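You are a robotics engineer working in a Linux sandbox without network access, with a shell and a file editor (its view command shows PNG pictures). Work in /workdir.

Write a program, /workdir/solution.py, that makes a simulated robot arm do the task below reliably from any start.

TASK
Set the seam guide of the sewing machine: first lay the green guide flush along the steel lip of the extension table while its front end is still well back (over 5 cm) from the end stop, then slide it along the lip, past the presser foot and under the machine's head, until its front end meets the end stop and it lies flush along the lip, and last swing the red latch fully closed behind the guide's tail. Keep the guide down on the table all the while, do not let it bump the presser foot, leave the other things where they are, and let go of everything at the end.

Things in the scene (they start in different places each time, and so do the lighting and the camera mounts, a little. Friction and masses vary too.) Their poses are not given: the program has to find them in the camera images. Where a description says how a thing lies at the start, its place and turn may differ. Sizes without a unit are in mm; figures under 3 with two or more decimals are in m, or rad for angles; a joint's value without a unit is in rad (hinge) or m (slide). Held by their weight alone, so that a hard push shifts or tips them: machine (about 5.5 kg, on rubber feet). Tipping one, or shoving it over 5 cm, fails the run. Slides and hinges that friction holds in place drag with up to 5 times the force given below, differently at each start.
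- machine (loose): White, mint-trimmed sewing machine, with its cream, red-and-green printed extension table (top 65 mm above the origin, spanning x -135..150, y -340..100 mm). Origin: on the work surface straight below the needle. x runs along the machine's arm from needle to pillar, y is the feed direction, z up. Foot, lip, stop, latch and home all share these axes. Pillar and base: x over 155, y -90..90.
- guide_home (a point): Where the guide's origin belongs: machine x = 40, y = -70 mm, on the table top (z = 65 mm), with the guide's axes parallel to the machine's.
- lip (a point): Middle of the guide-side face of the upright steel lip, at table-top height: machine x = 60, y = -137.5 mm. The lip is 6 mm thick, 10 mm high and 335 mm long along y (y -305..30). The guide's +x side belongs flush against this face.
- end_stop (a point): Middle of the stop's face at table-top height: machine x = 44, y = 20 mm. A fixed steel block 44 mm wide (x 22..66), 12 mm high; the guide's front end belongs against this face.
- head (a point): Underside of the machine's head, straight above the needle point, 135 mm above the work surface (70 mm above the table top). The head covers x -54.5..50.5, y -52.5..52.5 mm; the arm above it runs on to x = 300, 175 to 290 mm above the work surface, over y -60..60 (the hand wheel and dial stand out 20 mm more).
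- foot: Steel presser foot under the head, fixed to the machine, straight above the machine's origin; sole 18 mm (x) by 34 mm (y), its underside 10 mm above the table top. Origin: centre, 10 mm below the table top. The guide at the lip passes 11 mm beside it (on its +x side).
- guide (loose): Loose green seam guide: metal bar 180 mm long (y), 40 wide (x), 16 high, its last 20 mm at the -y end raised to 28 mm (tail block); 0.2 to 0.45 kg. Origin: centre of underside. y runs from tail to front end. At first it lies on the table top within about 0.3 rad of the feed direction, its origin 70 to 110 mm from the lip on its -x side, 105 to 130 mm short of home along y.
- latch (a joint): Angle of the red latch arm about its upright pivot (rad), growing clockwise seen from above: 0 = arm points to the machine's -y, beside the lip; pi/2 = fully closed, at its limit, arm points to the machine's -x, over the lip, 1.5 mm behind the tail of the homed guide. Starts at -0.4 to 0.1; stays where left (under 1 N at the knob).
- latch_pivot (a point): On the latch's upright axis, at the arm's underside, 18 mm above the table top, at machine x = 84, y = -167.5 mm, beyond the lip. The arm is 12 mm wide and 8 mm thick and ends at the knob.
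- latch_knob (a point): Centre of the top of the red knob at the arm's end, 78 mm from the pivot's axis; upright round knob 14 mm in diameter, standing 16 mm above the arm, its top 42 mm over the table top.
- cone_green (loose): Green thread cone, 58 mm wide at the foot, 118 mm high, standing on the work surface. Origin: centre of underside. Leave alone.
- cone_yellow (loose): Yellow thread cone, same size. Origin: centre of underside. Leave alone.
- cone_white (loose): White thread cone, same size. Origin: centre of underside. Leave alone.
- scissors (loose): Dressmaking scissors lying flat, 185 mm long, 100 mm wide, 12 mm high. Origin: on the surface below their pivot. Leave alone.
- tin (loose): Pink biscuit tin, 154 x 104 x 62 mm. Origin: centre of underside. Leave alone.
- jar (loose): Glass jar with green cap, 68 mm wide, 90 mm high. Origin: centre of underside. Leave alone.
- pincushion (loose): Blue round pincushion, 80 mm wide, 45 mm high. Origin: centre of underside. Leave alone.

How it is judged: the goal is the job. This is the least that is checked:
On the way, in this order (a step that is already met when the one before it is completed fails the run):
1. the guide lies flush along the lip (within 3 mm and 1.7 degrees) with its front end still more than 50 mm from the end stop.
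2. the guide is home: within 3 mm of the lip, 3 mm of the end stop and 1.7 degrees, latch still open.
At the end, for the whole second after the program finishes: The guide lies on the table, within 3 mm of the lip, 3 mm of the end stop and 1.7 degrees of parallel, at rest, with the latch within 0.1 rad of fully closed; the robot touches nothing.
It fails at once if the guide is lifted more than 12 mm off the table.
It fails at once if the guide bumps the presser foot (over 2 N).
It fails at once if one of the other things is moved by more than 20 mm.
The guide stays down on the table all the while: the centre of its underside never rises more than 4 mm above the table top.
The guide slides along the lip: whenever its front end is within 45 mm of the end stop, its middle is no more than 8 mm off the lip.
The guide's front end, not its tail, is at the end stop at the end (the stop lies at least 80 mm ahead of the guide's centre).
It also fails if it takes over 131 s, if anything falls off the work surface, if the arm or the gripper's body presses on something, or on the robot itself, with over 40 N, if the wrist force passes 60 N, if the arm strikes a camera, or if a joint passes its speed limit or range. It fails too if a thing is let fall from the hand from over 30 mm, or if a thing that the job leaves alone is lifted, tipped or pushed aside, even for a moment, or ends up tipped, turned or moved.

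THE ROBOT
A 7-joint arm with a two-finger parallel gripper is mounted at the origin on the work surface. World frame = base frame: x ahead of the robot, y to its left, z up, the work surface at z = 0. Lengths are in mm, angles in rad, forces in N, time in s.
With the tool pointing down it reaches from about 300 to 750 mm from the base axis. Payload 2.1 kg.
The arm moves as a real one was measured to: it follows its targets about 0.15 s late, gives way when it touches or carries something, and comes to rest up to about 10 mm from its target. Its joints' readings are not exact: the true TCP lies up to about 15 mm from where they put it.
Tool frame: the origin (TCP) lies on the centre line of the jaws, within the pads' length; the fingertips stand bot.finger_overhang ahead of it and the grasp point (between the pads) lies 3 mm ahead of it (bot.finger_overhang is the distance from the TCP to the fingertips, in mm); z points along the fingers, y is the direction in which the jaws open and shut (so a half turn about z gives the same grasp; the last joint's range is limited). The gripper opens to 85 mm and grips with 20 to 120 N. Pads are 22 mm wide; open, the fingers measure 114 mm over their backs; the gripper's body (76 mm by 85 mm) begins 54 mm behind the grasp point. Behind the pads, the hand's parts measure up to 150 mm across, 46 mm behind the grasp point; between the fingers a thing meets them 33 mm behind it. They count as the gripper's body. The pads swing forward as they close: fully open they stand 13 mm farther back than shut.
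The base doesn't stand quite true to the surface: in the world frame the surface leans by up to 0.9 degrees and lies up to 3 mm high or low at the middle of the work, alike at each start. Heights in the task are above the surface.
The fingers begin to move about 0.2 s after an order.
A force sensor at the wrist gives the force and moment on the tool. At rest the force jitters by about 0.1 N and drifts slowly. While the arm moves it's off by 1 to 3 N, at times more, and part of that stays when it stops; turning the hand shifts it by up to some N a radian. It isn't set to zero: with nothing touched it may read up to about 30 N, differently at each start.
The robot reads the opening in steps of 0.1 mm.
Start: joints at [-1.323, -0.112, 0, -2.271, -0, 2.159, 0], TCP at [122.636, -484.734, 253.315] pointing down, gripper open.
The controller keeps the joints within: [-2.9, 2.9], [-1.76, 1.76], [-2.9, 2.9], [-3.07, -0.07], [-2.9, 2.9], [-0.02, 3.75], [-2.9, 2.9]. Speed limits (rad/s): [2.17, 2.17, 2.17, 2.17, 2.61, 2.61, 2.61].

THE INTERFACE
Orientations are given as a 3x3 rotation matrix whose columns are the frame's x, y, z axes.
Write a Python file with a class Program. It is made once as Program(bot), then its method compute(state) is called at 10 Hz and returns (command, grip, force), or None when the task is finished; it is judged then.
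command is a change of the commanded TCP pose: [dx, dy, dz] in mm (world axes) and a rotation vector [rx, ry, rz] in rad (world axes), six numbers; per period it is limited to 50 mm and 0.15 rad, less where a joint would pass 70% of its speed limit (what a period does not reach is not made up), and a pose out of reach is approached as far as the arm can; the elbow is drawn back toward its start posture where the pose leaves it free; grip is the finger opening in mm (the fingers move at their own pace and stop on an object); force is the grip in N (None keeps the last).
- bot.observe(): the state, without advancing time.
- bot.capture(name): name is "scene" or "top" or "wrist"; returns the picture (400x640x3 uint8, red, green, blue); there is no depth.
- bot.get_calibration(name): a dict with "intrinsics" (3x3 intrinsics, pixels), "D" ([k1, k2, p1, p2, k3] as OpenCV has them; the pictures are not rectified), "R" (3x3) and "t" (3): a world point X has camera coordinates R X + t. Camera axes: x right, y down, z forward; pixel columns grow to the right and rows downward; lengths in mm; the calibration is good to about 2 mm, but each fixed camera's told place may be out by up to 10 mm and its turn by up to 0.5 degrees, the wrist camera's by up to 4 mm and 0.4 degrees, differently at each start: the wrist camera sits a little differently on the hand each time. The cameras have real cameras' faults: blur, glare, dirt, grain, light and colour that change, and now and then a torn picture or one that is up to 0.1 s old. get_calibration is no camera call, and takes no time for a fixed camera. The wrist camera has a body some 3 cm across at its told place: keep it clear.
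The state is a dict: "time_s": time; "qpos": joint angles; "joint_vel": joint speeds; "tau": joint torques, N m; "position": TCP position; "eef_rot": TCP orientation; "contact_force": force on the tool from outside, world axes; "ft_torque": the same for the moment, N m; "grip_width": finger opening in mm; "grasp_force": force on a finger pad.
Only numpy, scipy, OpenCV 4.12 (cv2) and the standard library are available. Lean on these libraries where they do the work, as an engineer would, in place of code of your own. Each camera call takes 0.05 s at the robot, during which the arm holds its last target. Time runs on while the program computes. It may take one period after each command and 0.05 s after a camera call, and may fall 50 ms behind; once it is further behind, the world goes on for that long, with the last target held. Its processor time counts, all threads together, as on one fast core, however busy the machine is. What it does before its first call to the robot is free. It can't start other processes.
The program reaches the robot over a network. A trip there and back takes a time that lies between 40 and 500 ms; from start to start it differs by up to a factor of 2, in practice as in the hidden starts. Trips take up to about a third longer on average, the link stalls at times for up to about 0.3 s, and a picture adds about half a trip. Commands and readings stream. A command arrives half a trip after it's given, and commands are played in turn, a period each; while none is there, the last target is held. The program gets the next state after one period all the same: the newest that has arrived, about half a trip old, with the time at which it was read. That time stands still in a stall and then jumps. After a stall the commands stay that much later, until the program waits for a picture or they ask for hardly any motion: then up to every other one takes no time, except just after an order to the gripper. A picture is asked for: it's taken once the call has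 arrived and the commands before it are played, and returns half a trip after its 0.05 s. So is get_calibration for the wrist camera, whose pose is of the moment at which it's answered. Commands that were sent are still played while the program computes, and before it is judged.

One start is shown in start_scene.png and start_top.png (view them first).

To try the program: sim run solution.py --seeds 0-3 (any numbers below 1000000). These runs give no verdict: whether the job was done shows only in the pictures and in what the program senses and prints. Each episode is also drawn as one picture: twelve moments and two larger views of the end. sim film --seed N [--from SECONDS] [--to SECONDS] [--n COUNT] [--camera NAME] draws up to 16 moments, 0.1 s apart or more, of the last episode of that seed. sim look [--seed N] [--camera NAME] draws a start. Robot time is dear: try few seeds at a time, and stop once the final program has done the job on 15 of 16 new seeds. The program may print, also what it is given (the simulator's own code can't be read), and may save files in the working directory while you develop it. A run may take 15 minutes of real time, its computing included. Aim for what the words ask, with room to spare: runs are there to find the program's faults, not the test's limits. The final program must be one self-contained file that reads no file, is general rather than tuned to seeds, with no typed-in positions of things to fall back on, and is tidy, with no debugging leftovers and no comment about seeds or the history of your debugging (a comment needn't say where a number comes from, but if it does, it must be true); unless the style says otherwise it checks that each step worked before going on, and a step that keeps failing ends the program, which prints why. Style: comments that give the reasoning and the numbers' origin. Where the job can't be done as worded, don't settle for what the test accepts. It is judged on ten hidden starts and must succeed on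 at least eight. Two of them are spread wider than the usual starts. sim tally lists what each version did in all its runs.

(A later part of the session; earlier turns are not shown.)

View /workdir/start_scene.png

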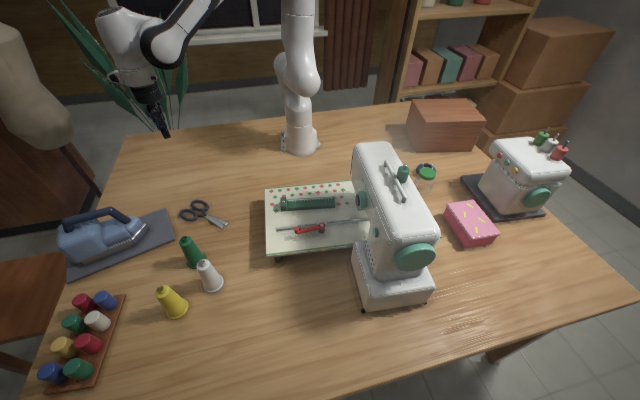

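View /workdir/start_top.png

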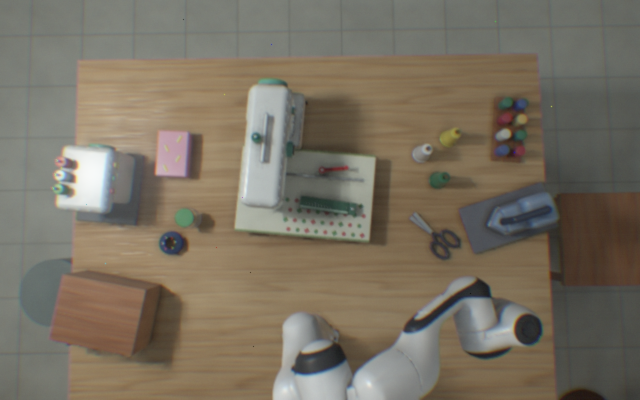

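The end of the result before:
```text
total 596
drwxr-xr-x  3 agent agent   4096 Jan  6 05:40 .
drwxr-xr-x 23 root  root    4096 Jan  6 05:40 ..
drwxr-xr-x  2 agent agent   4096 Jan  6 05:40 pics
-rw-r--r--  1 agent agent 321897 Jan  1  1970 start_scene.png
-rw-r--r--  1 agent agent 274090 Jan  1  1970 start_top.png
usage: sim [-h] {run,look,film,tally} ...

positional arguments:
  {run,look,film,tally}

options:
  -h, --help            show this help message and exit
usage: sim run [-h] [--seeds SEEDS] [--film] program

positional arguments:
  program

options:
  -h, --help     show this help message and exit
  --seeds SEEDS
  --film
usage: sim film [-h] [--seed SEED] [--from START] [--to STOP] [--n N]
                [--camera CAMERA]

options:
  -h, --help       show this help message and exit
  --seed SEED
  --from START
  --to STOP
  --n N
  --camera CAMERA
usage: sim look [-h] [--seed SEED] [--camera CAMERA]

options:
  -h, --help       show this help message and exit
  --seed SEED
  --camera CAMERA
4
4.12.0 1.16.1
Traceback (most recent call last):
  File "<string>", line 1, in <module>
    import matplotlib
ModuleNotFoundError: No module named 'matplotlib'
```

```bash
cd /workdir; for s in 1 2 3; do sim look --seed $s; done; sim look --seed 1 --camera wrist; ls pics; python3 -c "
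import cv2
a=cv2.imread('start_top.png')[120:260,210:400];b=cv2.imread('start_scene.png')[150:290,250:440]
import numpy as np
cv2.imwrite('z.png',cv2.resize(np.vstack([a,b]),None,fx=5,fy=5,interpolation=cv2.INTER_CUBIC))"
```

View /workdir/z.png

```text
picture: /workdir/pics/look_1.png
picture: /workdir/pics/look_2.png
picture: /workdir/pics/look_3.png
picture: /workdir/pics/look_4.png
look_1.png
look_2.png
look_3.png
look_4.png
```

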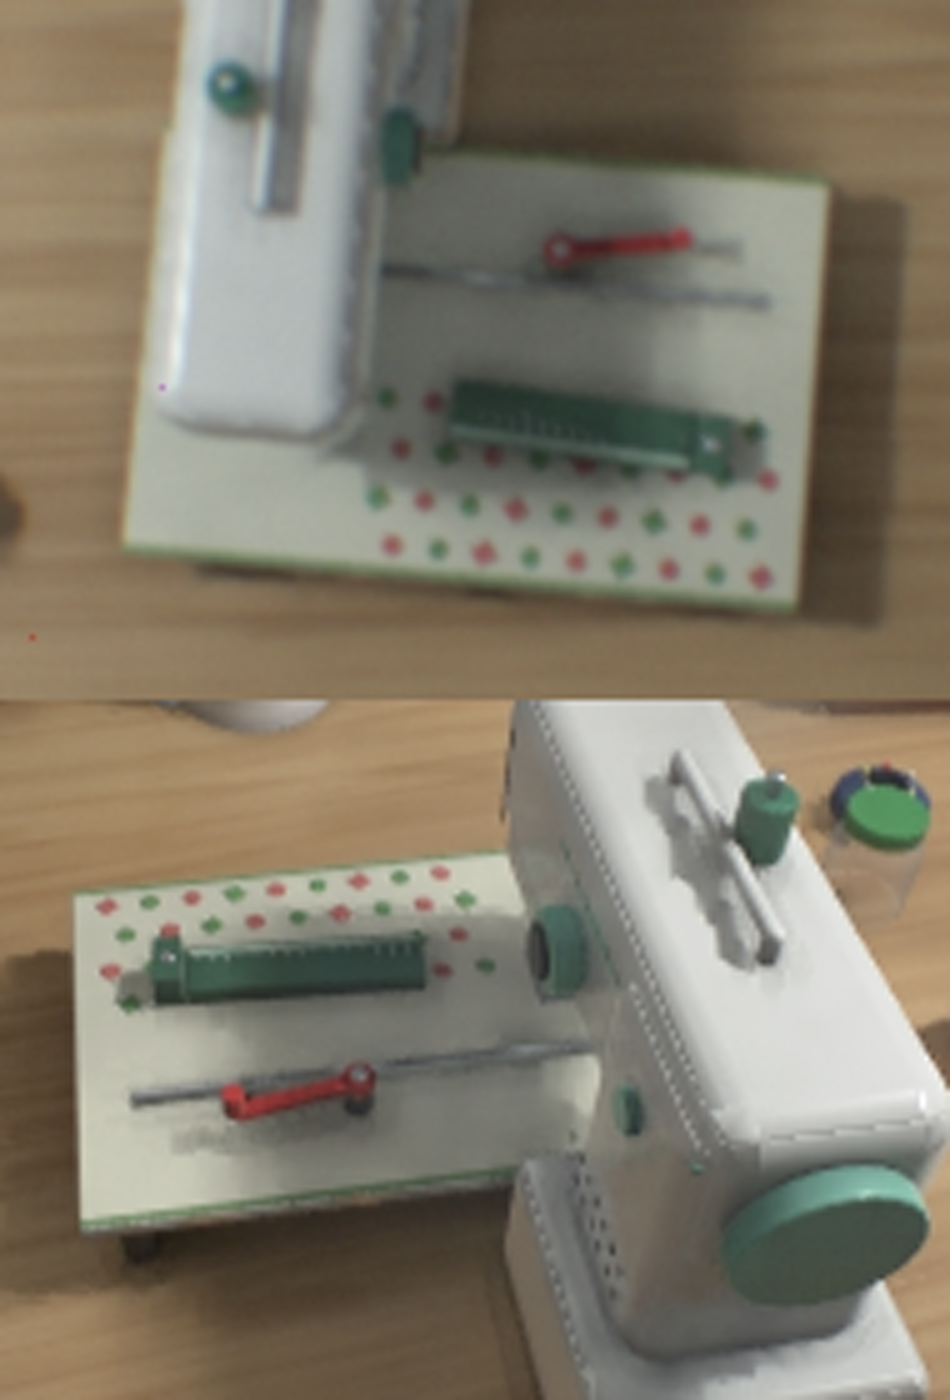

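View /workdir/pics/look_1.png

View /workdir/pics/look_2.png

View /workdir/pics/look_3.png

View /workdir/pics/look_4.png

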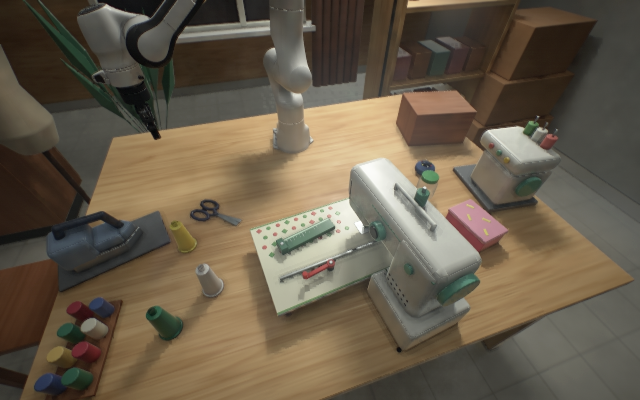

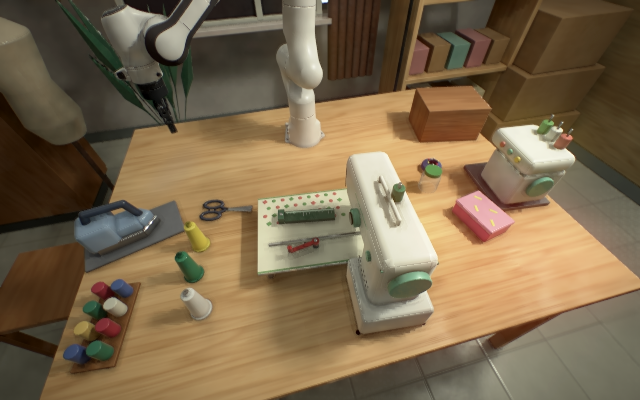

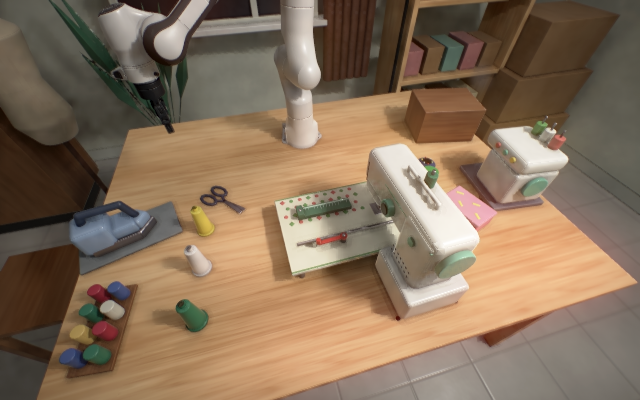

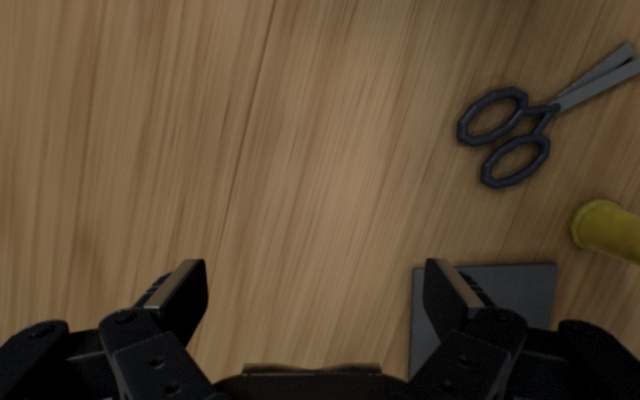

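```bash
cd /workdir; mkdir -p dev data; cat > dev/probe0.py <<'E'
import numpy as np, pickle, time, os
class Program:
    def __init__(s,bot):
        s.bot=bot
        np.set_printoptions(precision=4,suppress=True)
        d={'state':bot.observe()}
        for n in ('scene','top','wrist'):
            d[n]=(bot.capture(n),bot.get_calibration(n))
        i=len([f for f in os.listdir('/workdir/data') if f.startswith('p0_')])
        if i==0:
            print(d['state'],bot.finger_overhang,[a for a in dir(bot) if a[0]!='_'])
            for n in ('scene','top','wrist'): print(n,d[n][1])
        print(bot.observe()['time_s'])
        pickle.dump(d,open('/workdir/data/p0_%d.pkl'%i,'wb'))
    def compute(s,st): return None
E
sim run dev/probe0.py --seeds 0; ls data
```

```text
seed 0: ran (3.22 s)
  peaks (forces smoothed over 0.04 s; joint_speed as a share of its limit): {'wrist_N': 0.12, 'joint_speed': 0.0}
  printed:
    {'time_s': 0.0, 'qpos': array([-1.323 , -0.1126,  0.    , -2.2719,  0.    ,  2.1591,  0.    ]), 'joint_vel': array([-0.0023, -0.0006, -0.0025, -0.    ,  0.0008,  0.0034,  0.0008]), 'tau': array([  0.2407, -26.3091,   0.1352,  22.4244,   0.5792,   2.4622,
             0.0608]), 'position': array([ 122.5463, -484.3637,  253.3255]), 'eef_rot': array([[ 0.2453, -0.9695, -0.    ],
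           [-0.9695, -0.2453,  0.0002],
           [-0.0002,  0.    , -1.    ]]), 'contact_force': array([ 2.7954,  5.0628, -8.4605]), 'ft_torque': array([ 0.1674, -0.0103,  0.0475]), 'grasp_force': 0.0, 'grip_width': 85.36200000000001} 22.0 ['Unreachable', 'capture', 'finger_overhang', 'get_calibration', 'observe']
    scene {'intrinsics': array([[275.2222,   0.    , 319.5   ],
           [  0.    , 275.2222, 199.5   ],
           [  0.    ,   0.    ,   1.    ]]), 'D': array([-0.0033,  0.0014,  0.    ,  0.    ,  0.    ]), 'R': array([[ 0.2553,  0.9668, -0.0088],
           [ 0.7208, -0.1964, -0.6647],
           [-0.6444,  0.1634, -0.747 ]]), 't': array([ -92.0713, -265.7108, 1279.8663])}
    top {'intrinsics': array([[505.4333,   0.    , 315.9667],
           [  0.    , 504.8444, 187.2889],
           [  0.    ,   0.    ,   1.    ]]), 'D': array([0., 0., 0., 0., 0.]), 'R': array([[-0.0102, -0.9998,  0.0153],
           [-0.997 ,  0.009 , -0.0763],
           [ 0.0761, -0.016 , -0.997 ]]), 't': array([ -35.0856,  478.7416, 1672.4959])}
    wrist {'intrinsics': array([[360.3333,   0.    , 320.3333],
           [  0.    , 360.1667, 199.8333],
           [  0.    ,   0.    ,   1.    ]]), 'D': array([-0.028 ,  0.0185,  0.    ,  0.    ,  0.    ]), 'R': array([[ 0.9694,  0.2455,  0.001 ],
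           [ 0.2368, -0.9363,  0.2594],
           [ 0.0646, -0.2513, -0.9658]]), 't': array([   1.5369, -516.265 ,  248.2549])}
    1.7583
1 run
p0_0.pkl
```

```bash
cd /workdir; for s in $(seq 0 23); do f=$(sim look --seed $s --camera top | awk '{print $2}'); mv $f data/top_$s.png; done; python3 -c "
import cv2,numpy as np
ims=[cv2.imread('data/top_%d.png'%s)[50:290,170:450] for s in range(24)]
cv2.imwrite('z.png',np.vstack([np.hstack(ims[i*6:i*6+6]) for i in range(4)]))"; sim tally
```

View /workdir/z.png

```text
version 1, dev/probe0.py: 1 runs, on seeds 0; peak wrist force 0 N, highest fall 0 mm, largest shift of a thing to be left alone 0 mm
The program as it stands hasn't run.
```

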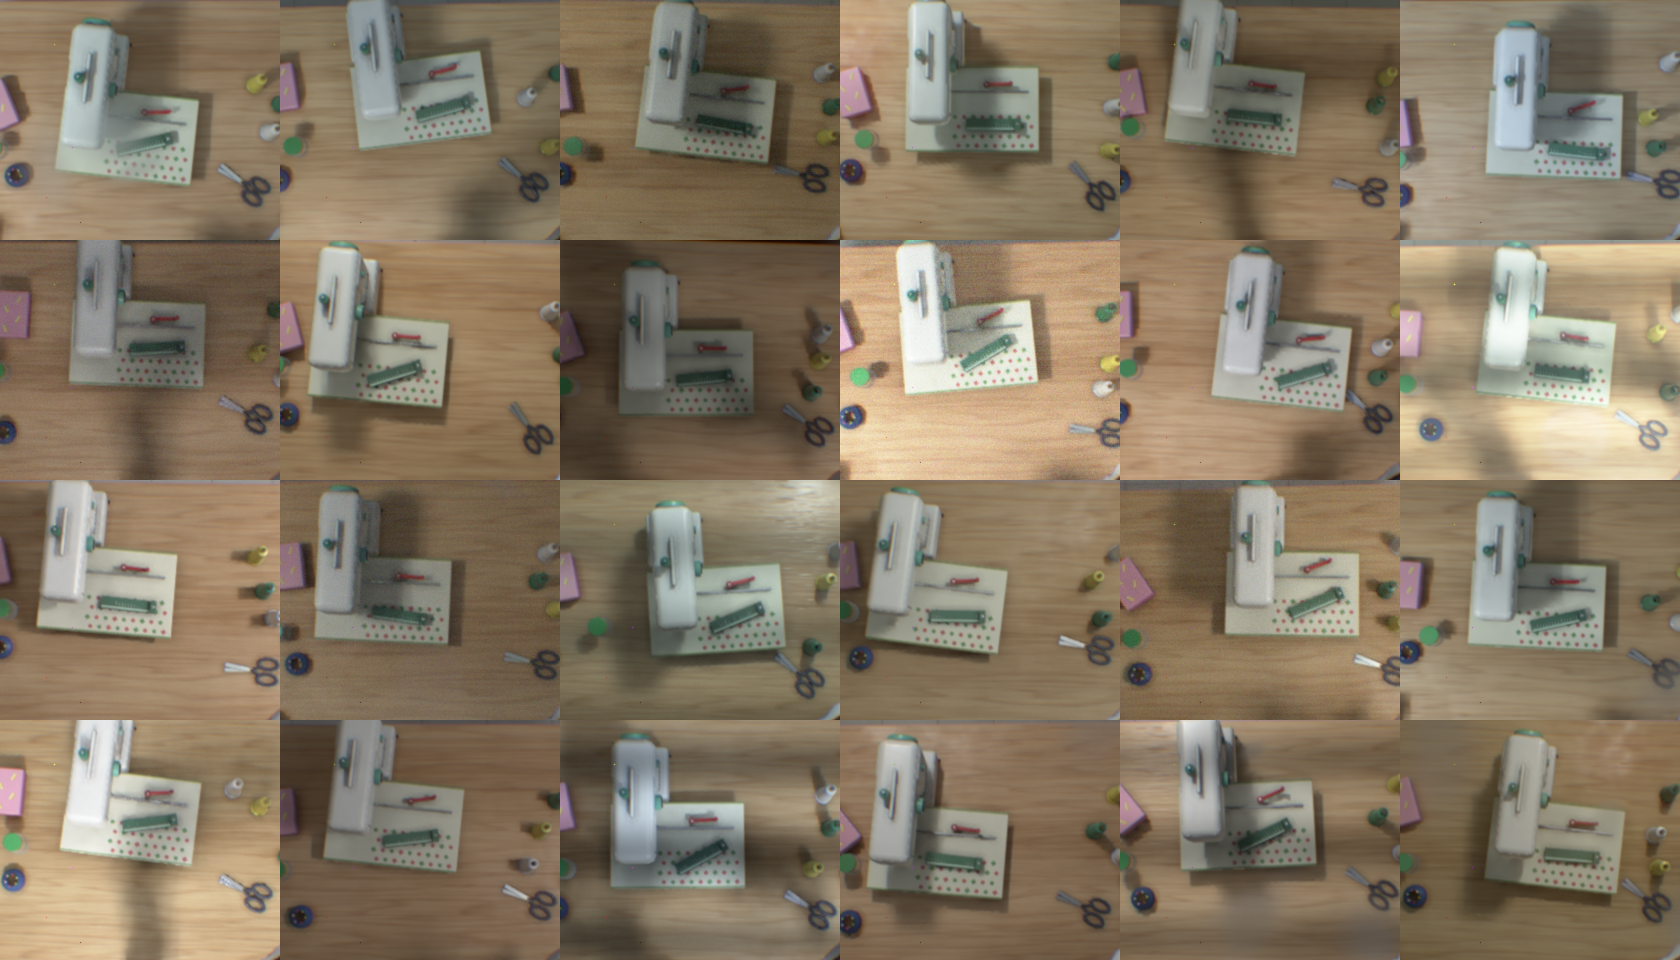

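```bash
cd /workdir; cat > dev/vis.py <<'E'
import numpy as np, cv2
def rotz(a):
    c,s=np.cos(a),np.sin(a); return np.array([[c,-s,0],[s,c,0],[0,0,1.]])
def project(cal,P):
    P=np.asarray(P,float); c=P@cal['R'].T+cal['t']
    xy=c[...,:2]/c[...,2:]; r2=(xy**2).sum(-1,keepdims=True); D=cal['D']; K=cal['intrinsics']
    xy=xy*(1+r2*(D[0]+r2*(D[1]+r2*D[4])))
    return xy*[K[0,0],K[1,1]]+K[:2,2]
def rectify(img,cal,R,o,xs,ys,z):
    X,Y=np.meshgrid(xs,ys,indexing='ij')
    uv=project(cal,np.stack([X,Y,np.full(X.shape,z)],-1)@R.T+o).astype(np.float32)
    return cv2.remap(img,uv[...,0],uv[...,1],cv2.INTER_LINEAR,borderMode=cv2.BORDER_REPLICATE)
def redness(img):
    f=img.astype(np.float32)+8
    return np.log(f[...,0]/f[...,1])
def coarse(img,cal):
    a=cv2.GaussianBlur(redness(img),(0,0),0.8)
    st=4.
    tx=np.arange(-160,176,st);ty=np.arange(-364,-90,st)
    X,Y=np.meshgrid(tx,ty,indexing='ij')
    T=np.where((X>-135)&(X<150)&(Y>-340),-1,1).astype(np.float32)
    best=(-1,)
    xs=np.arange(-450,450,st);ys=np.arange(-650,350,st);c=np.array([550,0,0.])
    for yaw in np.arange(-.6,.61,.03):
        R=rotz(yaw);r=rectify(a,cal,R,c,xs,ys,65.)
        m=cv2.matchTemplate(r,T,cv2.TM_CCOEFF_NORMED)
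        _,v,_,(j,i)=cv2.minMaxLoc(m)
        if v>best[0]: best=(v,yaw,c+R@[xs[i]-tx[0],ys[j]-ty[0],0])
    return best
E
cat > dev/t1.py <<'E'
import sys;sys.path.insert(0,'dev')
from vis import *
import pickle,time
cal=pickle.load(open('data/p0_0.pkl','rb'))['top'][1]
out=[]
for s in range(24):
    im=cv2.imread('data/top_%d.png'%s)[...,::-1].copy()
    t=time.time();v,yaw,o=coarse(im,cal);print(s,round(v,2),round(yaw,2),o.round(),round(time.time()-t,2))
    r=rectify(im,cal,rotz(yaw),o,np.arange(180,-170,-2.),np.arange(120,-380,-2.),65.)
    cv2.rectangle(r,(10,15),(230,157),(0,0,255),1)
    out.append(r[...,::-1])
cv2.imwrite('z.png',np.vstack([np.hstack(out[i*6:i*6+6]) for i in range(4)]))
E
python3 dev/t1.py
```

View /workdir/z.png

```text
0 0.69 -0.12 [488. 138.   0.] 0.28
1 0.62 0.12 [576.  98.   0.] 0.28
2 0.65 -0.12 [562.  81.   0.] 0.39
3 0.65 0.0 [560. 126.   0.] 0.39
4 0.67 -0.12 [586. 183.   0.] 0.42
5 0.54 -0.06 [487.  54.   0.] 0.41
6 0.6 -0.03 [583. 105.   0.] 0.42
7 0.66 -0.09 [541. 232.   0.] 0.38
8 0.63 0.0 [484. 146.   0.] 0.36
9 0.67 0.09 [556. 139.   0.] 0.37
10 0.6 -0.12 [532.  32.   0.] 0.38
11 0.69 -0.12 [550.  83.   0.] 0.36
12 0.65 -0.09 [567. 205.   0.] 0.41
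13 0.59 -0.06 [537. 219.   0.] 0.38
14 0.55 0.06 [485.  46.   0.] 0.39
15 0.63 -0.12 [529. 242.   0.] 0.43
16 0.6 -0.03 [548.  -6.   0.] 0.38
17 0.57 -0.06 [514. 108.   0.] 0.38
18 0.58 -0.12 [616. 131.   0.] 0.44
19 0.69 -0.12 [595. 186.   0.] 0.43
20 0.62 0.0 [508. 174.   0.] 0.39
21 0.64 -0.09 [501. 235.   0.] 0.43
22 0.56 0.03 [572. 139.   0.] 0.43
23 0.68 -0.12 [522.  54.   0.] 0.39
```

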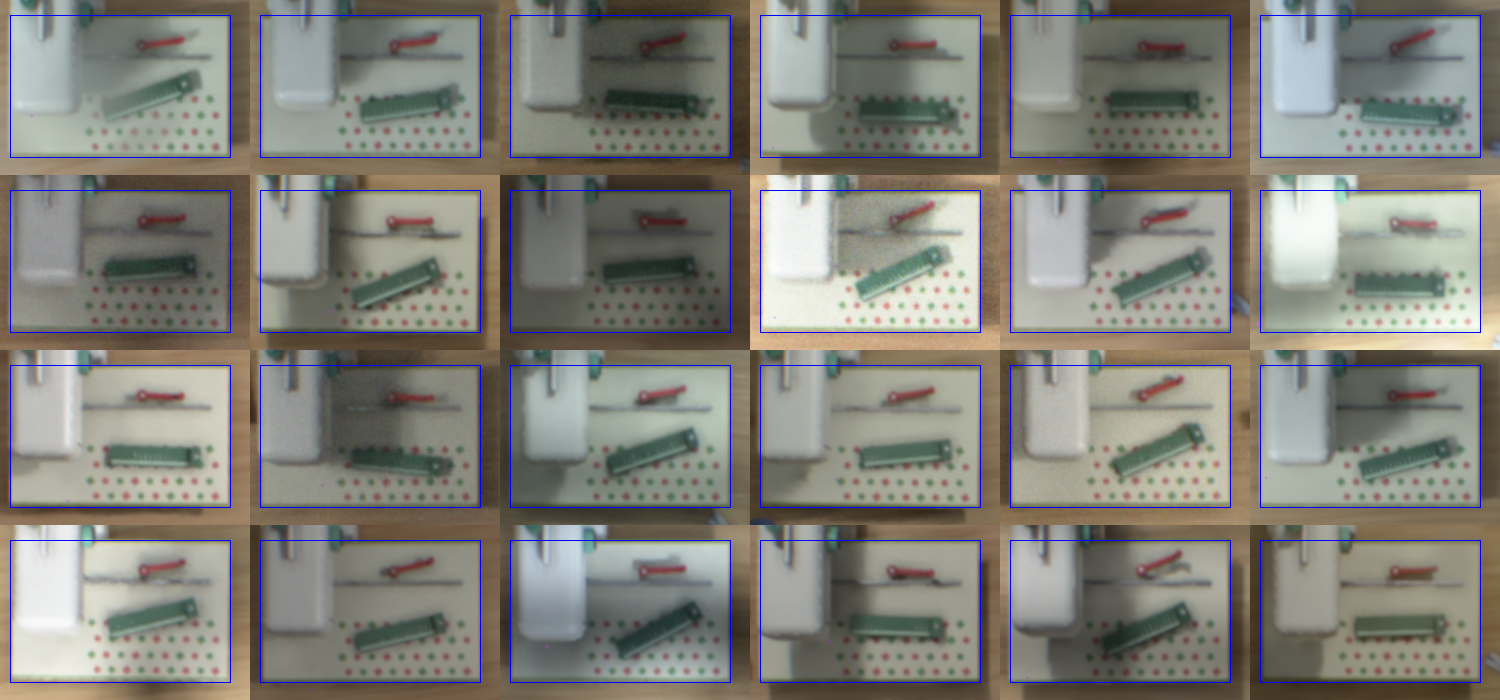

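```bash
cd /workdir; (cat dev/vis.py; cat <<'E'
import pickle,os
from scipy.spatial.transform import Rotation as Rot
DOWN=np.diag([1.,-1,-1])
class Program:
    def __init__(s,bot):
        s.bot=bot; s.st=bot.observe(); s.p=s.st['position'].copy(); s.R=s.st['eef_rot'].copy(); s.grip=85; s.log=[]; s.pics=[]; s.tag=''
        s.g=s.run()
    def compute(s,st):
        s.st=st
        try: p,R=next(s.g)
        except StopIteration:
            i=len([f for f in os.listdir('/workdir/data') if f.startswith('p1_')])
            pickle.dump((s.log,s.pics,s.M),open('/workdir/data/p1_%d.pkl'%i,'wb')); return None
        c=np.r_[p-s.p,Rot.from_matrix(R@s.R.T).as_rotvec()]; s.p=p.copy(); s.R=R
        s.log.append((s.tag,st,p.copy(),R.copy()))
        return c,s.grip,20
    def move(s,p,R=None,v=200,hold=8):
        R=s.R if R is None else R
        p0,R0=s.p,s.R; rv=Rot.from_matrix(R@R0.T).as_rotvec()
        n=int(max(np.linalg.norm(p-p0)/v,np.linalg.norm(rv)/.7)*15)+1
        for i in range(1,n+1):
            u=i/n;u=u*u*(3-2*u)
            yield p0+u*(p-p0),Rot.from_rotvec(u*rv).as_matrix()@R0
        for i in range(hold): yield s.p,s.R
    def pic(s):
        t0=s.bot.observe()['time_s']
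        im=s.bot.capture('wrist');cal=s.bot.get_calibration('wrist');st=s.bot.observe()
        s.pics.append((s.tag,im,cal,st));print(s.tag,t0,st['time_s'])
    def run(s):
        v,yaw,o=coarse(s.bot.capture('top'),s.bot.get_calibration('top')); Rm=rotz(yaw); s.M=(yaw,o)
        W=lambda x,y,z:o+Rm@[x,y,z+65]
        s.tag='fly'; yield from s.move(W(20,-210,170),Rm@DOWN,250); s.pic()
        s.tag='low'; yield from s.move(W(20,-210,110)); s.pic()
        s.grip=0
        s.tag='shut'; yield from s.move(W(20,-210,110),hold=12); s.pic()
        s.tag='home'; yield from s.move(W(40,-165,85)); s.pic()
        s.tag='back'; yield from s.move(W(30,-190,55)); s.pic()
        s.tag='slowy'
        for i in range(25): yield s.p+Rm@[0,1.,0],s.R
        s.tag='slowx'
        for i in range(15): yield s.p+Rm@[-1,0,0],s.R
        for i in range(15): yield s.p+Rm@[1,0,0],s.R
        s.tag='down'; f0=s.st['contact_force'][2]
        for i in range(70):
            if s.st['contact_force'][2]-f0>10: break
            yield s.p+[0,0,-1.],s.R
        s.tag='hold'
        for i in range(10): yield s.p,s.R
        s.pic()
        s.tag='up'
        for i in range(25): yield s.p+[0,0,1.],s.R
        yield from s.move(s.p+[0,0,60])
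E
) > dev/probe1.py; sim run dev/probe1.py --seeds 1
cat > dev/show1.py <<'E'
import pickle,sys,numpy as np,cv2
sys.path.insert(0,'dev');from vis import *
from scipy.spatial.transform import Rotation as Rot
np.set_printoptions(precision=1,suppress=True,linewidth=200,floatmode='fixed')
log,pics,(yaw,o)=pickle.load(open(sys.argv[1],'rb'));Rm=rotz(yaw)
for k,(tag,st,p,R) in enumerate(log):
    if k%2==0: print(tag,'%.2f'%st['time_s'],Rm.T@(p-o)-[0,0,65],Rm.T@(st['position']-p),np.degrees(Rm.T@Rot.from_matrix(st['eef_rot']@R.T).as_rotvec()),Rm.T@st['contact_force'],Rm.T@st['ft_torque']*100,'%.1f'%st['grip_width'])
cv2.imwrite('z.png',np.vstack([np.hstack([p[1][...,::-1] for p in pics[i:i+2]]) for i in (0,2,4)]))
E
python3 dev/show1.py data/p1_0.pkl
```

View /workdir/z.png

```text
seed 1: ran (31.32 s, 0.17 s of it while the program computed)
  peaks (forces smoothed over 0.04 s; joint_speed as a share of its limit): {'wrist_N': 13.95, 'joint_speed': 0.17}
  printed:
    fly 5.0833 5.85
    low 7.15 7.8917
    shut 9.2 9.95
    home 11.25 12.0333
    back 13.2333 13.9667
    hold 25.1583 25.925
seed 1 drawn, picture: /workdir/pics/film_2_1.png
1 run
fly 0.00 [-515.3 -543.0  188.3] [-1.1 -0.7  0.0] [ 0.0  0.0 -0.2] [ 0.1 -5.1 -2.2] [ 1.1 -1.2  1.4] 85.4
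fly 0.69 [-506.9 -537.8  188.0] [-9.5 -5.9  0.3] [-0.0 -0.0 -1.5] [ 0.0 -5.0 -2.2] [1.2 0.4 1.1] 85.4
fly 0.89 [-491.0 -527.9  187.4] [-25.4 -15.8   0.9] [ 0.0  0.0 -3.9] [ 0.1 -5.1 -2.3] [ 1.0 -0.1  1.3] 85.4
fly 1.09 [-468.5 -513.9  186.7] [-45.4 -29.0   1.1] [ 0.1  0.0 -7.1] [-0.6 -4.9 -1.8] [-1.0  5.5  0.8] 85.0
fly 1.28 [-440.4 -496.4  185.7] [-62.1 -42.3  -0.5] [  0.4   0.2 -10.0] [ 0.1 -4.9 -1.9] [-3.8  2.6  1.5] 85.0
fly 1.49 [-407.6 -476.0  184.6] [-74.7 -52.0  -0.9] [  0.6   0.5 -12.5] [-0.1 -4.9 -1.8] [-4.7  0.9  0.9] 85.0
fly 1.69 [-371.0 -453.3  183.4] [-86.5 -58.9   0.3] [  0.5   0.8 -14.8] [-0.2 -5.1 -2.2] [-3.7  0.2  0.1] 85.0
fly 1.89 [-331.6 -428.8  182.0] [-96.4 -63.9   0.9] [  0.5   1.2 -16.3] [-0.2 -5.0 -1.3] [-3.2 -1.0 -0.5] 85.0
fly 2.09 [-290.4 -403.1  180.6] [-103.2  -67.1    1.4] [  0.5   1.4 -17.5] [ 0.7 -4.8 -2.5] [-4.5 -1.3 -0.8] 85.0
fly 2.29 [-248.2 -376.9  179.2] [-107.8  -68.6    1.9] [  0.5   1.5 -18.3] [ 1.4 -4.3 -1.6] [-3.9 -1.7 -1.8] 85.0
fly 2.49 [-206.0 -350.6  177.7] [-112.1  -69.4    2.5] [  0.4   1.6 -18.8] [ 0.7 -4.3 -2.2] [-8.1 -1.9 -3.1] 85.0
fly 2.69 [-164.7 -324.9  176.3] [-114.8  -66.8    3.7] [ -0.0   1.5 -18.9] [ 0.5 -5.2 -1.5] [-5.6 -4.3 -3.0] 85.0
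fly 2.89 [-125.4 -300.4  175.0] [-115.4  -62.3    6.3] [ -0.8   1.1 -18.5] [-0.2 -3.7 -1.8] [-0.6 -0.5 -4.0] 85.0
fly 3.09 [ -88.8 -277.7  173.7] [-111.1  -58.3    7.1] [ -0.8   0.6 -17.8] [ 0.1 -4.3 -3.5] [-2.9  1.8 -3.7] 85.0
fly 3.29 [ -56.0 -257.3  172.6] [-102.7  -52.3    6.3] [ -0.1   0.1 -16.9] [ 1.0 -3.9 -2.9] [-5.8  3.1 -5.5] 85.0
fly 3.49 [ -27.9 -239.8  171.6] [-91.8 -45.7   6.0] [  0.3  -0.4 -15.4] [ 0.3 -4.9 -3.3] [-6.4  4.0 -5.1] 85.0
fly 3.67 [  -5.4 -225.8  170.9] [-81.3 -40.3   5.4] [  0.2  -0.7 -13.8] [-0.1 -4.2 -3.2] [-7.8  6.4 -6.1] 85.0
fly 3.89 [  10.5 -215.9  170.3] [-61.4 -30.2   4.0] [  0.1  -1.3 -10.8] [ 0.0 -4.5 -2.0] [-9.2  6.5 -7.0] 85.0
fly 4.09 [  18.9 -210.7  170.0] [-41.7 -19.4   2.6] [ 0.1 -1.7 -7.9] [ 0.7 -4.4 -2.7] [-9.7  6.7 -5.9] 85.0
fly 4.29 [  20.0 -210.0  170.0] [-21.9  -7.0   1.8] [ 0.3 -1.7 -4.7] [ 0.8 -3.9 -1.9] [-9.5  5.9 -6.9] 85.0
fly 4.47 [  20.0 -210.0  170.0] [-8.9 -0.0  1.0] [ 0.4 -1.6 -2.6] [ 0.5 -4.4 -2.0] [-12.2   5.2  -7.1] 85.0
fly 4.69 [  20.0 -210.0  170.0] [-1.5  3.0  0.1] [ 0.4 -1.4 -1.4] [ 0.6 -4.4 -2.3] [-12.4   4.1  -5.9] 85.0
fly 4.88 [  20.0 -210.0  170.0] [-0.9  1.6 -0.0] [ 0.2 -1.2 -1.1] [ 0.6 -4.4 -1.7] [-15.2   6.7  -7.2] 85.0
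low 5.08 [  20.0 -210.0  163.8] [-0.9  0.6  6.0] [-0.1 -1.1 -1.0] [ 0.2 -4.2 -1.9] [-12.7   7.1  -7.0] 85.0
low 6.04 [  20.0 -210.0  131.1] [-0.7 -1.2 38.1] [-0.7 -0.9 -0.8] [ 0.1 -4.4 -1.9] [-11.4   6.7  -6.1] 85.0
low 6.25 [  20.0 -210.0  110.0] [-0.7 -1.2 59.2] [-0.7 -0.9 -0.8] [ 0.1 -4.1 -1.4] [-11.7   4.7  -7.7] 85.0
low 6.45 [  20.0 -210.0  110.0] [-4.5 -0.4 46.5] [-0.4  0.3 -0.8] [ 0.7 -4.5 -1.3] [-11.2   4.4  -7.1] 85.0
low 6.65 [  20.0 -210.0  110.0] [-6.7  1.2 10.0] [ 0.2  1.3 -0.8] [ 0.1 -4.7 -3.3] [-14.6   1.3  -5.7] 85.0
low 6.85 [  20.0 -210.0  110.0] [-4.6  0.5 -3.9] [ 0.3  1.2 -0.8] [ 0.2 -4.0 -2.4] [-16.3   3.0  -6.6] 85.0
low 7.05 [  20.0 -210.0  110.0] [-3.1  0.1 -2.7] [ 0.0  1.1 -0.7] [ 1.0 -4.5 -2.2] [-13.0  -1.6  -7.6] 85.0
shut 7.98 [  20.0 -210.0  110.0] [-3.2 -1.5 -3.2] [-0.5  1.2 -0.6] [ 0.2 -4.6 -1.9] [-11.7  -1.6  -6.7] 85.0
shut 8.19 [  20.0 -210.0  110.0] [-3.2 -1.4 -3.2] [-0.5  1.2 -0.6] [ 0.2 -4.3 -1.9] [-12.3  -0.9  -7.4] 85.0
shut 8.40 [  20.0 -210.0  110.0] [-3.2 -1.5 -3.2] [-0.5  1.2 -0.6] [ 0.4 -4.5 -2.0] [-12.3  -1.9  -6.5] 83.6
shut 8.60 [  20.0 -210.0  110.0] [-3.2 -1.5 -3.3] [-0.5  1.2 -0.6] [ 0.1 -4.2 -2.0] [-12.4  -1.4  -6.4] 56.1
shut 8.80 [  20.0 -210.0  110.0] [-3.1 -1.4 -3.4] [-0.5  1.2 -0.6] [ 0.1 -4.3 -2.0] [-12.0  -1.3  -6.9] 25.1
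shut 9.00 [  20.0 -210.0  110.0] [-3.0 -1.5 -3.5] [-0.5  1.2 -0.6] [ 0.1 -4.4 -1.8] [-12.3  -2.0  -7.0] 0.0
home 9.20 [  22.1 -205.3  107.4] [-5.1 -6.2 -0.9] [-0.5  1.2 -0.6] [ 0.2 -4.4 -1.9] [-13.1  -1.3  -6.8] 0.0
home 10.16 [  33.0 -180.8   93.8] [-15.9 -30.7  12.7] [-0.5  1.2 -0.6] [ 0.1 -4.5 -1.9] [-11.6  -1.4  -7.7] 0.0
home 10.35 [  40.0 -165.0   85.0] [-22.9 -46.3  21.5] [-0.5  1.2 -0.6] [-0.0 -5.1 -1.7] [-17.2   0.7  -7.9] 0.0
home 10.55 [  40.0 -165.0   85.0] [-19.7 -34.8  20.6] [-0.3  1.1  0.3] [-0.1 -6.1 -2.0] [-24.8   3.8  -6.8] 0.0
home 10.75 [  40.0 -165.0   85.0] [-11.1  -6.8   8.2] [-0.2  1.1  1.1] [ 0.6 -3.3 -2.9] [-2.7 -3.9 -7.5] 0.0
home 10.96 [  40.0 -165.0   85.0] [-7.3  3.2 -0.8] [-0.1  1.0  1.0] [ 0.6 -3.6 -2.4] [-7.2 -0.8 -6.4] 0.0
home 11.16 [  40.0 -165.0   85.0] [-6.3 -1.5  1.0] [-0.3  0.8  0.7] [ 0.5 -4.7 -2.5] [-15.8  -1.5  -7.8] 0.0
back 12.13 [  35.0 -177.5   70.0] [-1.3 11.1 15.9] [-0.4  0.8  0.7] [ 0.4 -4.7 -2.3] [-12.4   0.6  -7.0] 0.0
back 12.33 [  30.0 -190.0   55.0] [ 3.8 23.6 30.9] [-0.4  0.8  0.7] [ 0.5 -4.8 -2.2] [-13.5   0.1  -6.4] 0.0
back 12.52 [  30.0 -190.0   55.0] [ 3.0 21.5 29.9] [-0.5  0.9  0.5] [ 0.3 -3.3 -0.2] [-2.9 -5.4 -6.6] 0.0
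back 12.72 [  30.0 -190.0   55.0] [-3.6  5.7 11.5] [-0.8  1.4 -0.4] [-0.4 -5.4 -1.7] [-15.8   1.4  -5.4] 0.0
back 12.93 [  30.0 -190.0   55.0] [-5.6 -2.6 -1.6] [-0.8  1.4 -0.6] [ 0.8 -3.9 -2.9] [-6.8 -3.1 -6.5] 0.0
back 13.13 [  30.0 -190.0   55.0] [-4.6 -2.5 -1.3] [-0.8  1.2 -0.6] [ 0.4 -4.6 -1.8] [-10.8  -1.6  -7.0] 0.0
slowy 14.07 [  30.0 -188.0   55.0] [-4.5 -4.1 -1.3] [-0.6  1.2 -0.6] [ 0.4 -4.4 -1.9] [-12.1  -0.8  -6.6] 0.0
slowy 14.27 [  30.0 -186.0   55.0] [-4.5 -6.1 -1.3] [-0.6  1.2 -0.6] [ 0.5 -4.4 -2.1] [-12.4  -1.7  -7.0] 0.0
slowy 14.45 [  30.0 -184.0   55.0] [-4.4 -7.8 -1.2] [-0.6  1.2 -0.6] [-0.0 -4.3 -2.2] [-13.3   0.3  -6.8] 0.0
slowy 14.66 [  30.0 -182.0   55.0] [-3.9 -7.5 -1.3] [-0.6  1.2 -0.4] [ 0.5 -4.2 -2.2] [-11.7  -0.3  -6.6] 0.0
slowy 14.86 [  30.0 -180.0   55.0] [-3.4 -7.4 -1.3] [-0.5  1.2 -0.3] [ 0.5 -4.2 -2.0] [-12.3  -0.7  -5.8] 0.0
slowy 15.07 [  30.0 -178.0   55.0] [-3.0 -7.6 -1.3] [-0.5  1.2 -0.1] [ 0.3 -4.5 -2.0] [-12.2  -1.4  -7.6] 0.0
slowy 15.27 [  30.0 -176.0   55.0] [-2.5 -7.5 -1.3] [-0.5  1.2  0.0] [ 0.2 -4.1 -2.4] [-12.9  -0.3  -6.8] 0.0
slowy 15.47 [  30.0 -174.0   55.0] [-2.1 -7.5 -1.3] [-0.4  1.2  0.1] [ 0.4 -4.8 -2.2] [-13.0  -1.1  -7.1] 0.0
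slowy 15.67 [  30.0 -172.0   55.0] [-1.7 -7.5 -1.3] [-0.4  1.1  0.3] [ 0.1 -4.5 -2.6] [-12.4  -0.5  -7.0] 0.0
slowy 15.86 [  30.0 -170.0   55.0] [-1.2 -7.6 -1.3] [-0.3  1.1  0.4] [-0.2 -4.3 -2.4] [-12.3  -0.3  -7.2] 0.0
slowy 16.07 [  30.0 -168.0   55.0] [-0.9 -7.5 -1.3] [-0.3  1.1  0.6] [-0.2 -4.6 -2.2] [-14.2  -0.7  -8.1] 0.0
slowy 16.27 [  30.0 -166.0   55.0] [-0.8 -7.5 -1.6] [-0.3  1.2  0.7] [ 0.1 -4.1 -2.2] [-13.1  -0.3  -7.0] 0.0
slowx 16.47 [  29.0 -165.0   55.0] [ 0.4 -6.4 -1.8] [-0.2  1.2  0.9] [ 0.3 -4.5 -2.3] [-13.8  -1.1  -7.9] 0.0
slowx 16.67 [  27.0 -165.0   55.0] [ 2.5 -4.4 -2.0] [-0.2  1.2  1.0] [ 0.0 -4.4 -1.9] [-13.2  -1.6  -6.8] 0.0
slowx 16.86 [  25.0 -165.0   55.0] [ 4.7 -2.5 -2.3] [-0.2  1.2  1.0] [ 0.4 -4.2 -2.2] [-11.7  -1.4  -6.4] 0.0
slowx 17.05 [  23.0 -165.0   55.0] [ 5.9 -1.9 -3.1] [-0.2  1.3  1.0] [ 0.4 -4.4 -2.0] [-13.2  -1.7  -6.8] 0.0
slowx 17.27 [  21.0 -165.0   55.0] [ 6.0 -2.3 -3.5] [-0.2  1.4  0.9] [ 0.3 -4.4 -2.2] [-14.0  -1.3  -7.2] 0.0
slowx 17.46 [  19.0 -165.0   55.0] [ 6.1 -2.2 -3.3] [-0.2  1.4  0.9] [ 0.6 -4.4 -1.9] [-12.9  -1.3  -6.5] 0.0
slowx 17.66 [  17.0 -165.0   55.0] [ 6.0 -2.3 -3.2] [-0.2  1.4  0.9] [ 0.2 -4.3 -2.4] [-12.7  -2.0  -6.9] 0.0
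slowx 17.87 [  15.0 -165.0   55.0] [ 5.9 -2.3 -3.3] [-0.2  1.4  0.8] [ 0.9 -4.0 -1.8] [-13.0  -0.7  -6.5] 0.0
slowx 18.06 [  17.0 -165.0   55.0] [ 2.0 -2.3 -3.3] [-0.2  1.4  0.8] [ 0.6 -4.1 -2.1] [-13.6  -1.3  -6.8] 0.0
slowx 18.27 [  19.0 -165.0   55.0] [-2.1 -2.3 -3.3] [-0.2  1.4  0.7] [ 0.6 -4.7 -2.0] [-13.5  -2.2  -7.3] 0.0
slowx 18.46 [  21.0 -165.0   55.0] [-5.3 -2.2 -3.1] [-0.2  1.4  0.7] [-0.0 -4.7 -1.9] [-14.2  -0.2  -7.8] 0.0
slowx 18.67 [  23.0 -165.0   55.0] [-6.8 -1.8 -2.9] [-0.2  1.3  0.7] [ 0.4 -4.6 -2.1] [-12.7  -0.5  -7.5] 0.0
slowx 18.86 [  25.0 -165.0   55.0] [-8.3 -1.6 -2.7] [-0.2  1.2  0.7] [ 0.4 -4.7 -2.1] [-12.8  -0.8  -7.5] 0.0
slowx 19.07 [  27.0 -165.0   55.0] [-9.5 -1.4 -2.1] [-0.2  1.1  0.8] [ 0.2 -4.9 -2.3] [-12.8   0.3  -8.0] 0.0
slowx 19.27 [  29.0 -165.0   55.0] [-10.0  -1.3  -0.9] [-0.3  0.9  0.8] [ 0.5 -4.8 -2.3] [-11.8  -0.1  -7.8] 0.0
down 19.47 [  30.0 -165.0   54.0] [-9.7 -1.2  1.2] [-0.3  0.8  0.8] [ 0.4 -4.8 -2.3] [-13.0  -0.0  -7.7] 0.0
down 19.67 [  30.0 -165.0   52.0] [-8.3 -1.1  4.3] [-0.3  0.6  0.8] [-0.1 -4.4 -2.1] [-13.2   1.6  -7.0] 0.0
down 19.87 [  30.0 -165.0   50.0] [-7.0 -1.0  7.4] [-0.4  0.4  0.8] [ 0.3 -4.7 -2.4] [-12.9   1.5  -7.6] 0.0
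down 20.07 [  30.0 -165.0   48.0] [-7.1 -0.9  8.1] [-0.3  0.6  0.8] [-0.3 -4.6 -2.2] [-12.5   1.9  -7.5] 0.0
down 20.27 [  30.0 -165.0   46.0] [-7.7 -0.8  7.7] [-0.3  0.8  0.8] [ 0.5 -4.3 -2.5] [-12.3   0.1  -7.7] 0.0
down 20.46 [  30.0 -165.0   44.0] [-8.0 -0.7  8.0] [-0.3  0.9  0.8] [ 0.7 -4.5 -2.6] [-12.9   0.1  -7.0] 0.0
down 20.67 [  30.0 -165.0   42.0] [-8.2 -0.7  8.1] [-0.2  1.0  0.8] [ 0.5 -4.8 -2.0] [-13.2  -1.2  -6.7] 0.0
down 20.87 [  30.0 -165.0   40.0] [-8.1 -0.7  8.0] [-0.2  1.0  0.8] [ 0.2 -4.9 -2.3] [-14.0  -0.5  -7.4] 0.0
down 21.05 [  30.0 -165.0   38.0] [-8.0 -0.7  8.2] [-0.2  1.0  0.8] [ 0.4 -4.6 -2.1] [-13.5  -0.4  -6.5] 0.0
down 21.27 [  30.0 -165.0   36.0] [-7.9 -0.7  8.1] [-0.2  1.0  0.8] [ 0.7 -4.3 -2.4] [-12.8   0.2  -6.4] 0.0
down 21.46 [  30.0 -165.0   34.0] [-7.8 -0.7  8.2] [-0.2  1.0  0.8] [ 0.2 -4.1 -1.8] [-12.5  -1.1  -6.5] 0.0
down 21.65 [  30.0 -165.0   32.0] [-7.8 -0.7  8.3] [-0.2  1.0  0.8] [ 0.4 -4.2 -1.9] [-12.6  -1.5  -5.9] 0.0
down 21.86 [  30.0 -165.0   30.0] [-7.7 -0.7  8.2] [-0.2  1.0  0.8] [ 0.3 -4.1 -1.6] [-13.1  -0.4  -6.9] 0.0
down 22.06 [  30.0 -165.0   28.0] [-7.6 -0.7  8.3] [-0.2  1.0  0.8] [ 0.4 -4.5 -2.3] [-13.3  -0.8  -6.8] 0.0
down 22.27 [  30.0 -165.0   26.0] [-7.5 -0.7  8.2] [-0.2  1.0  0.8] [ 0.8 -4.6 -2.1] [-13.3  -1.0  -7.2] 0.0
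down 22.47 [  30.0 -165.0   24.0] [-7.4 -0.7  8.2] [-0.2  1.0  0.8] [ 0.3 -4.4 -1.8] [-13.3  -1.2  -6.4] 0.0
down 22.67 [  30.0 -165.0   22.0] [-7.4 -0.7  8.3] [-0.2  1.0  0.8] [ 0.3 -4.4 -1.9] [-13.8  -0.4  -7.2] 0.0
down 22.87 [  30.0 -165.0   20.0] [-7.3 -0.7  8.3] [-0.2  1.0  0.8] [ 0.7 -4.3 -1.9] [-13.1  -0.5  -6.6] 0.0
down 23.05 [  30.0 -165.0   18.0] [-7.3 -0.7  8.5] [-0.2  1.1  0.8] [ 0.2 -3.8 -2.0] [-13.4  -0.3  -6.4] 0.0
down 23.27 [  30.0 -165.0   16.0] [-7.2 -0.7  9.4] [-0.2  1.0  0.8] [-1.2 -3.9  1.4] [-6.6 45.6 -7.0] -0.0
down 23.47 [  30.0 -165.0   14.0] [-7.2 -0.7 11.4] [-0.2  1.1  0.8] [-1.3 -3.9  2.1] [-4.6 49.0 -6.4] -0.0
down 23.67 [  30.0 -165.0   12.0] [-7.3 -0.7 13.3] [-0.2  1.1  0.8] [-1.6 -3.9  3.7] [-3.7 58.7 -5.8] -0.0
down 23.86 [  30.0 -165.0   10.0] [-7.3 -0.7 15.2] [-0.2  1.1  0.8] [-2.0 -3.7  5.4] [-1.8 67.0 -5.9] -0.0
down 24.07 [  30.0 -165.0    8.0] [-7.3 -0.7 17.1] [-0.2  1.1  0.8] [-2.1 -3.7  7.1] [-0.0 77.0 -6.0] -0.0
hold 24.26 [  30.0 -165.0    8.0] [-7.3 -0.7 17.1] [-0.2  1.1  0.8] [-2.5 -3.7  8.9] [ 2.0 87.6 -5.8] -0.0
hold 24.47 [  30.0 -165.0    8.0] [-7.4 -0.7 17.0] [-0.2  1.1  0.8] [-3.1 -3.6 10.9] [ 3.7 98.7 -6.0] -0.0
hold 24.67 [  30.0 -165.0    8.0] [-7.4 -0.7 17.0] [-0.2  1.1  0.8] [-3.1 -3.6 11.5] [  5.3 103.1  -6.2] -0.0
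hold 24.87 [  30.0 -165.0    8.0] [-7.4 -0.7 17.0] [-0.2  1.1  0.8] [-3.1 -3.5 11.4] [  5.0 102.7  -6.4] -0.0
hold 25.07 [  30.0 -165.0    8.0] [-7.4 -0.7 17.0] [-0.2  1.1  0.8] [-3.0 -3.7 11.3] [  4.8 102.6  -6.1] -0.0
up 26.02 [  30.0 -165.0   10.0] [-7.4 -0.7 15.0] [-0.2  1.1  0.8] [-3.0 -3.5 11.3] [  4.6 104.0  -4.9] -0.0
up 26.23 [  30.0 -165.0   12.0] [-7.4 -0.7 13.0] [-0.2  1.1  0.8] [-3.1 -3.6 11.4] [  5.9 103.1  -5.1] -0.0
up 26.43 [  30.0 -165.0   14.0] [-7.4 -0.7 11.0] [-0.2  1.1  0.8] [-3.1 -3.6 11.4] [  5.2 103.4  -6.0] -0.0
up 26.62 [  30.0 -165.0   16.0] [-7.4 -0.7  9.0] [-0.2  1.1  0.8] [-3.2 -3.5 11.5] [  5.0 106.0  -6.5] -0.0
up 26.82 [  30.0 -165.0   18.0] [-7.3 -0.7  7.0] [-0.2  1.1  0.8] [-3.6 -3.5 10.6] [  6.8 118.4  -5.4] -0.0
up 27.02 [  30.0 -165.0   20.0] [-7.2 -0.7  5.1] [-0.2  1.1  0.8] [-4.0 -3.4  9.8] [ 10.6 131.2  -5.1] -0.0
up 27.23 [  30.0 -165.0   22.0] [-7.2 -0.7  3.1] [-0.2  1.1  0.8] [-4.5 -3.5  9.0] [ 12.8 145.5  -6.2] -0.0
up 27.43 [  30.0 -165.0   24.0] [-7.1 -0.7  1.2] [-0.2  1.1  0.8] [-4.8 -3.3  8.1] [ 13.4 153.1  -6.2] -0.0
up 27.61 [  30.0 -165.0   26.0] [-7.1 -0.7 -0.7] [-0.2  1.1  0.8] [-4.6 -3.4  6.5] [ 13.0 147.8  -5.7] -0.0
up 27.82 [  30.0 -165.0   28.0] [-7.1 -0.7 -2.7] [-0.2  1.0  0.8] [-4.6 -3.3  4.9] [ 12.0 141.5  -6.8] -0.0
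up 28.02 [  30.0 -165.0   30.0] [-7.0 -0.7 -4.6] [-0.2  1.0  0.8] [-4.3 -3.3  3.0] [  9.6 136.0  -5.9] -0.0
up 28.23 [  30.0 -165.0   32.0] [-5.5 -0.9 -5.3] [-0.2  0.9  0.8] [ 1.0 -4.4 -2.2] [-12.8   0.6  -7.2] 0.0
up 28.43 [  30.0 -165.0   39.2] [ -4.1  -1.2 -11.4] [-0.2  0.7  0.8] [ 0.3 -4.9 -2.1] [-13.1   0.6  -7.9] 0.0
up 28.62 [  30.0 -165.0   71.9] [ -3.0  -1.4 -43.1] [-0.3  0.6  0.8] [ 0.4 -4.7 -2.5] [-12.3   1.3  -6.4] 0.0
up 28.81 [  30.0 -165.0   93.0] [ -1.8  -1.6 -63.3] [-0.3  0.4  0.8] [ 0.6 -4.6 -2.4] [-12.4   3.5  -7.4] 0.0
up 29.02 [  30.0 -165.0   93.0] [  4.2  -2.9 -51.8] [-0.5 -0.6  0.8] [ 0.9 -4.4 -3.4] [-13.7   2.7  -6.7] 0.0
up 29.22 [  30.0 -165.0   93.0] [  7.1  -3.8 -17.0] [-0.7 -1.1  0.8] [-0.4 -3.8 -1.9] [-12.9   2.4  -7.4] 0.0
up 29.42 [  30.0 -165.0   93.0] [ 4.0 -3.0  3.0] [-0.7 -1.0  0.7] [ 0.4 -4.2 -1.0] [-10.1   7.8  -6.3] 0.0
up 29.62 [  30.0 -165.0   93.0] [ 1.2 -2.5  0.3] [-0.6 -0.6  0.7] [ 0.4 -4.5 -2.4] [-11.2   7.2  -6.0] 0.0
```

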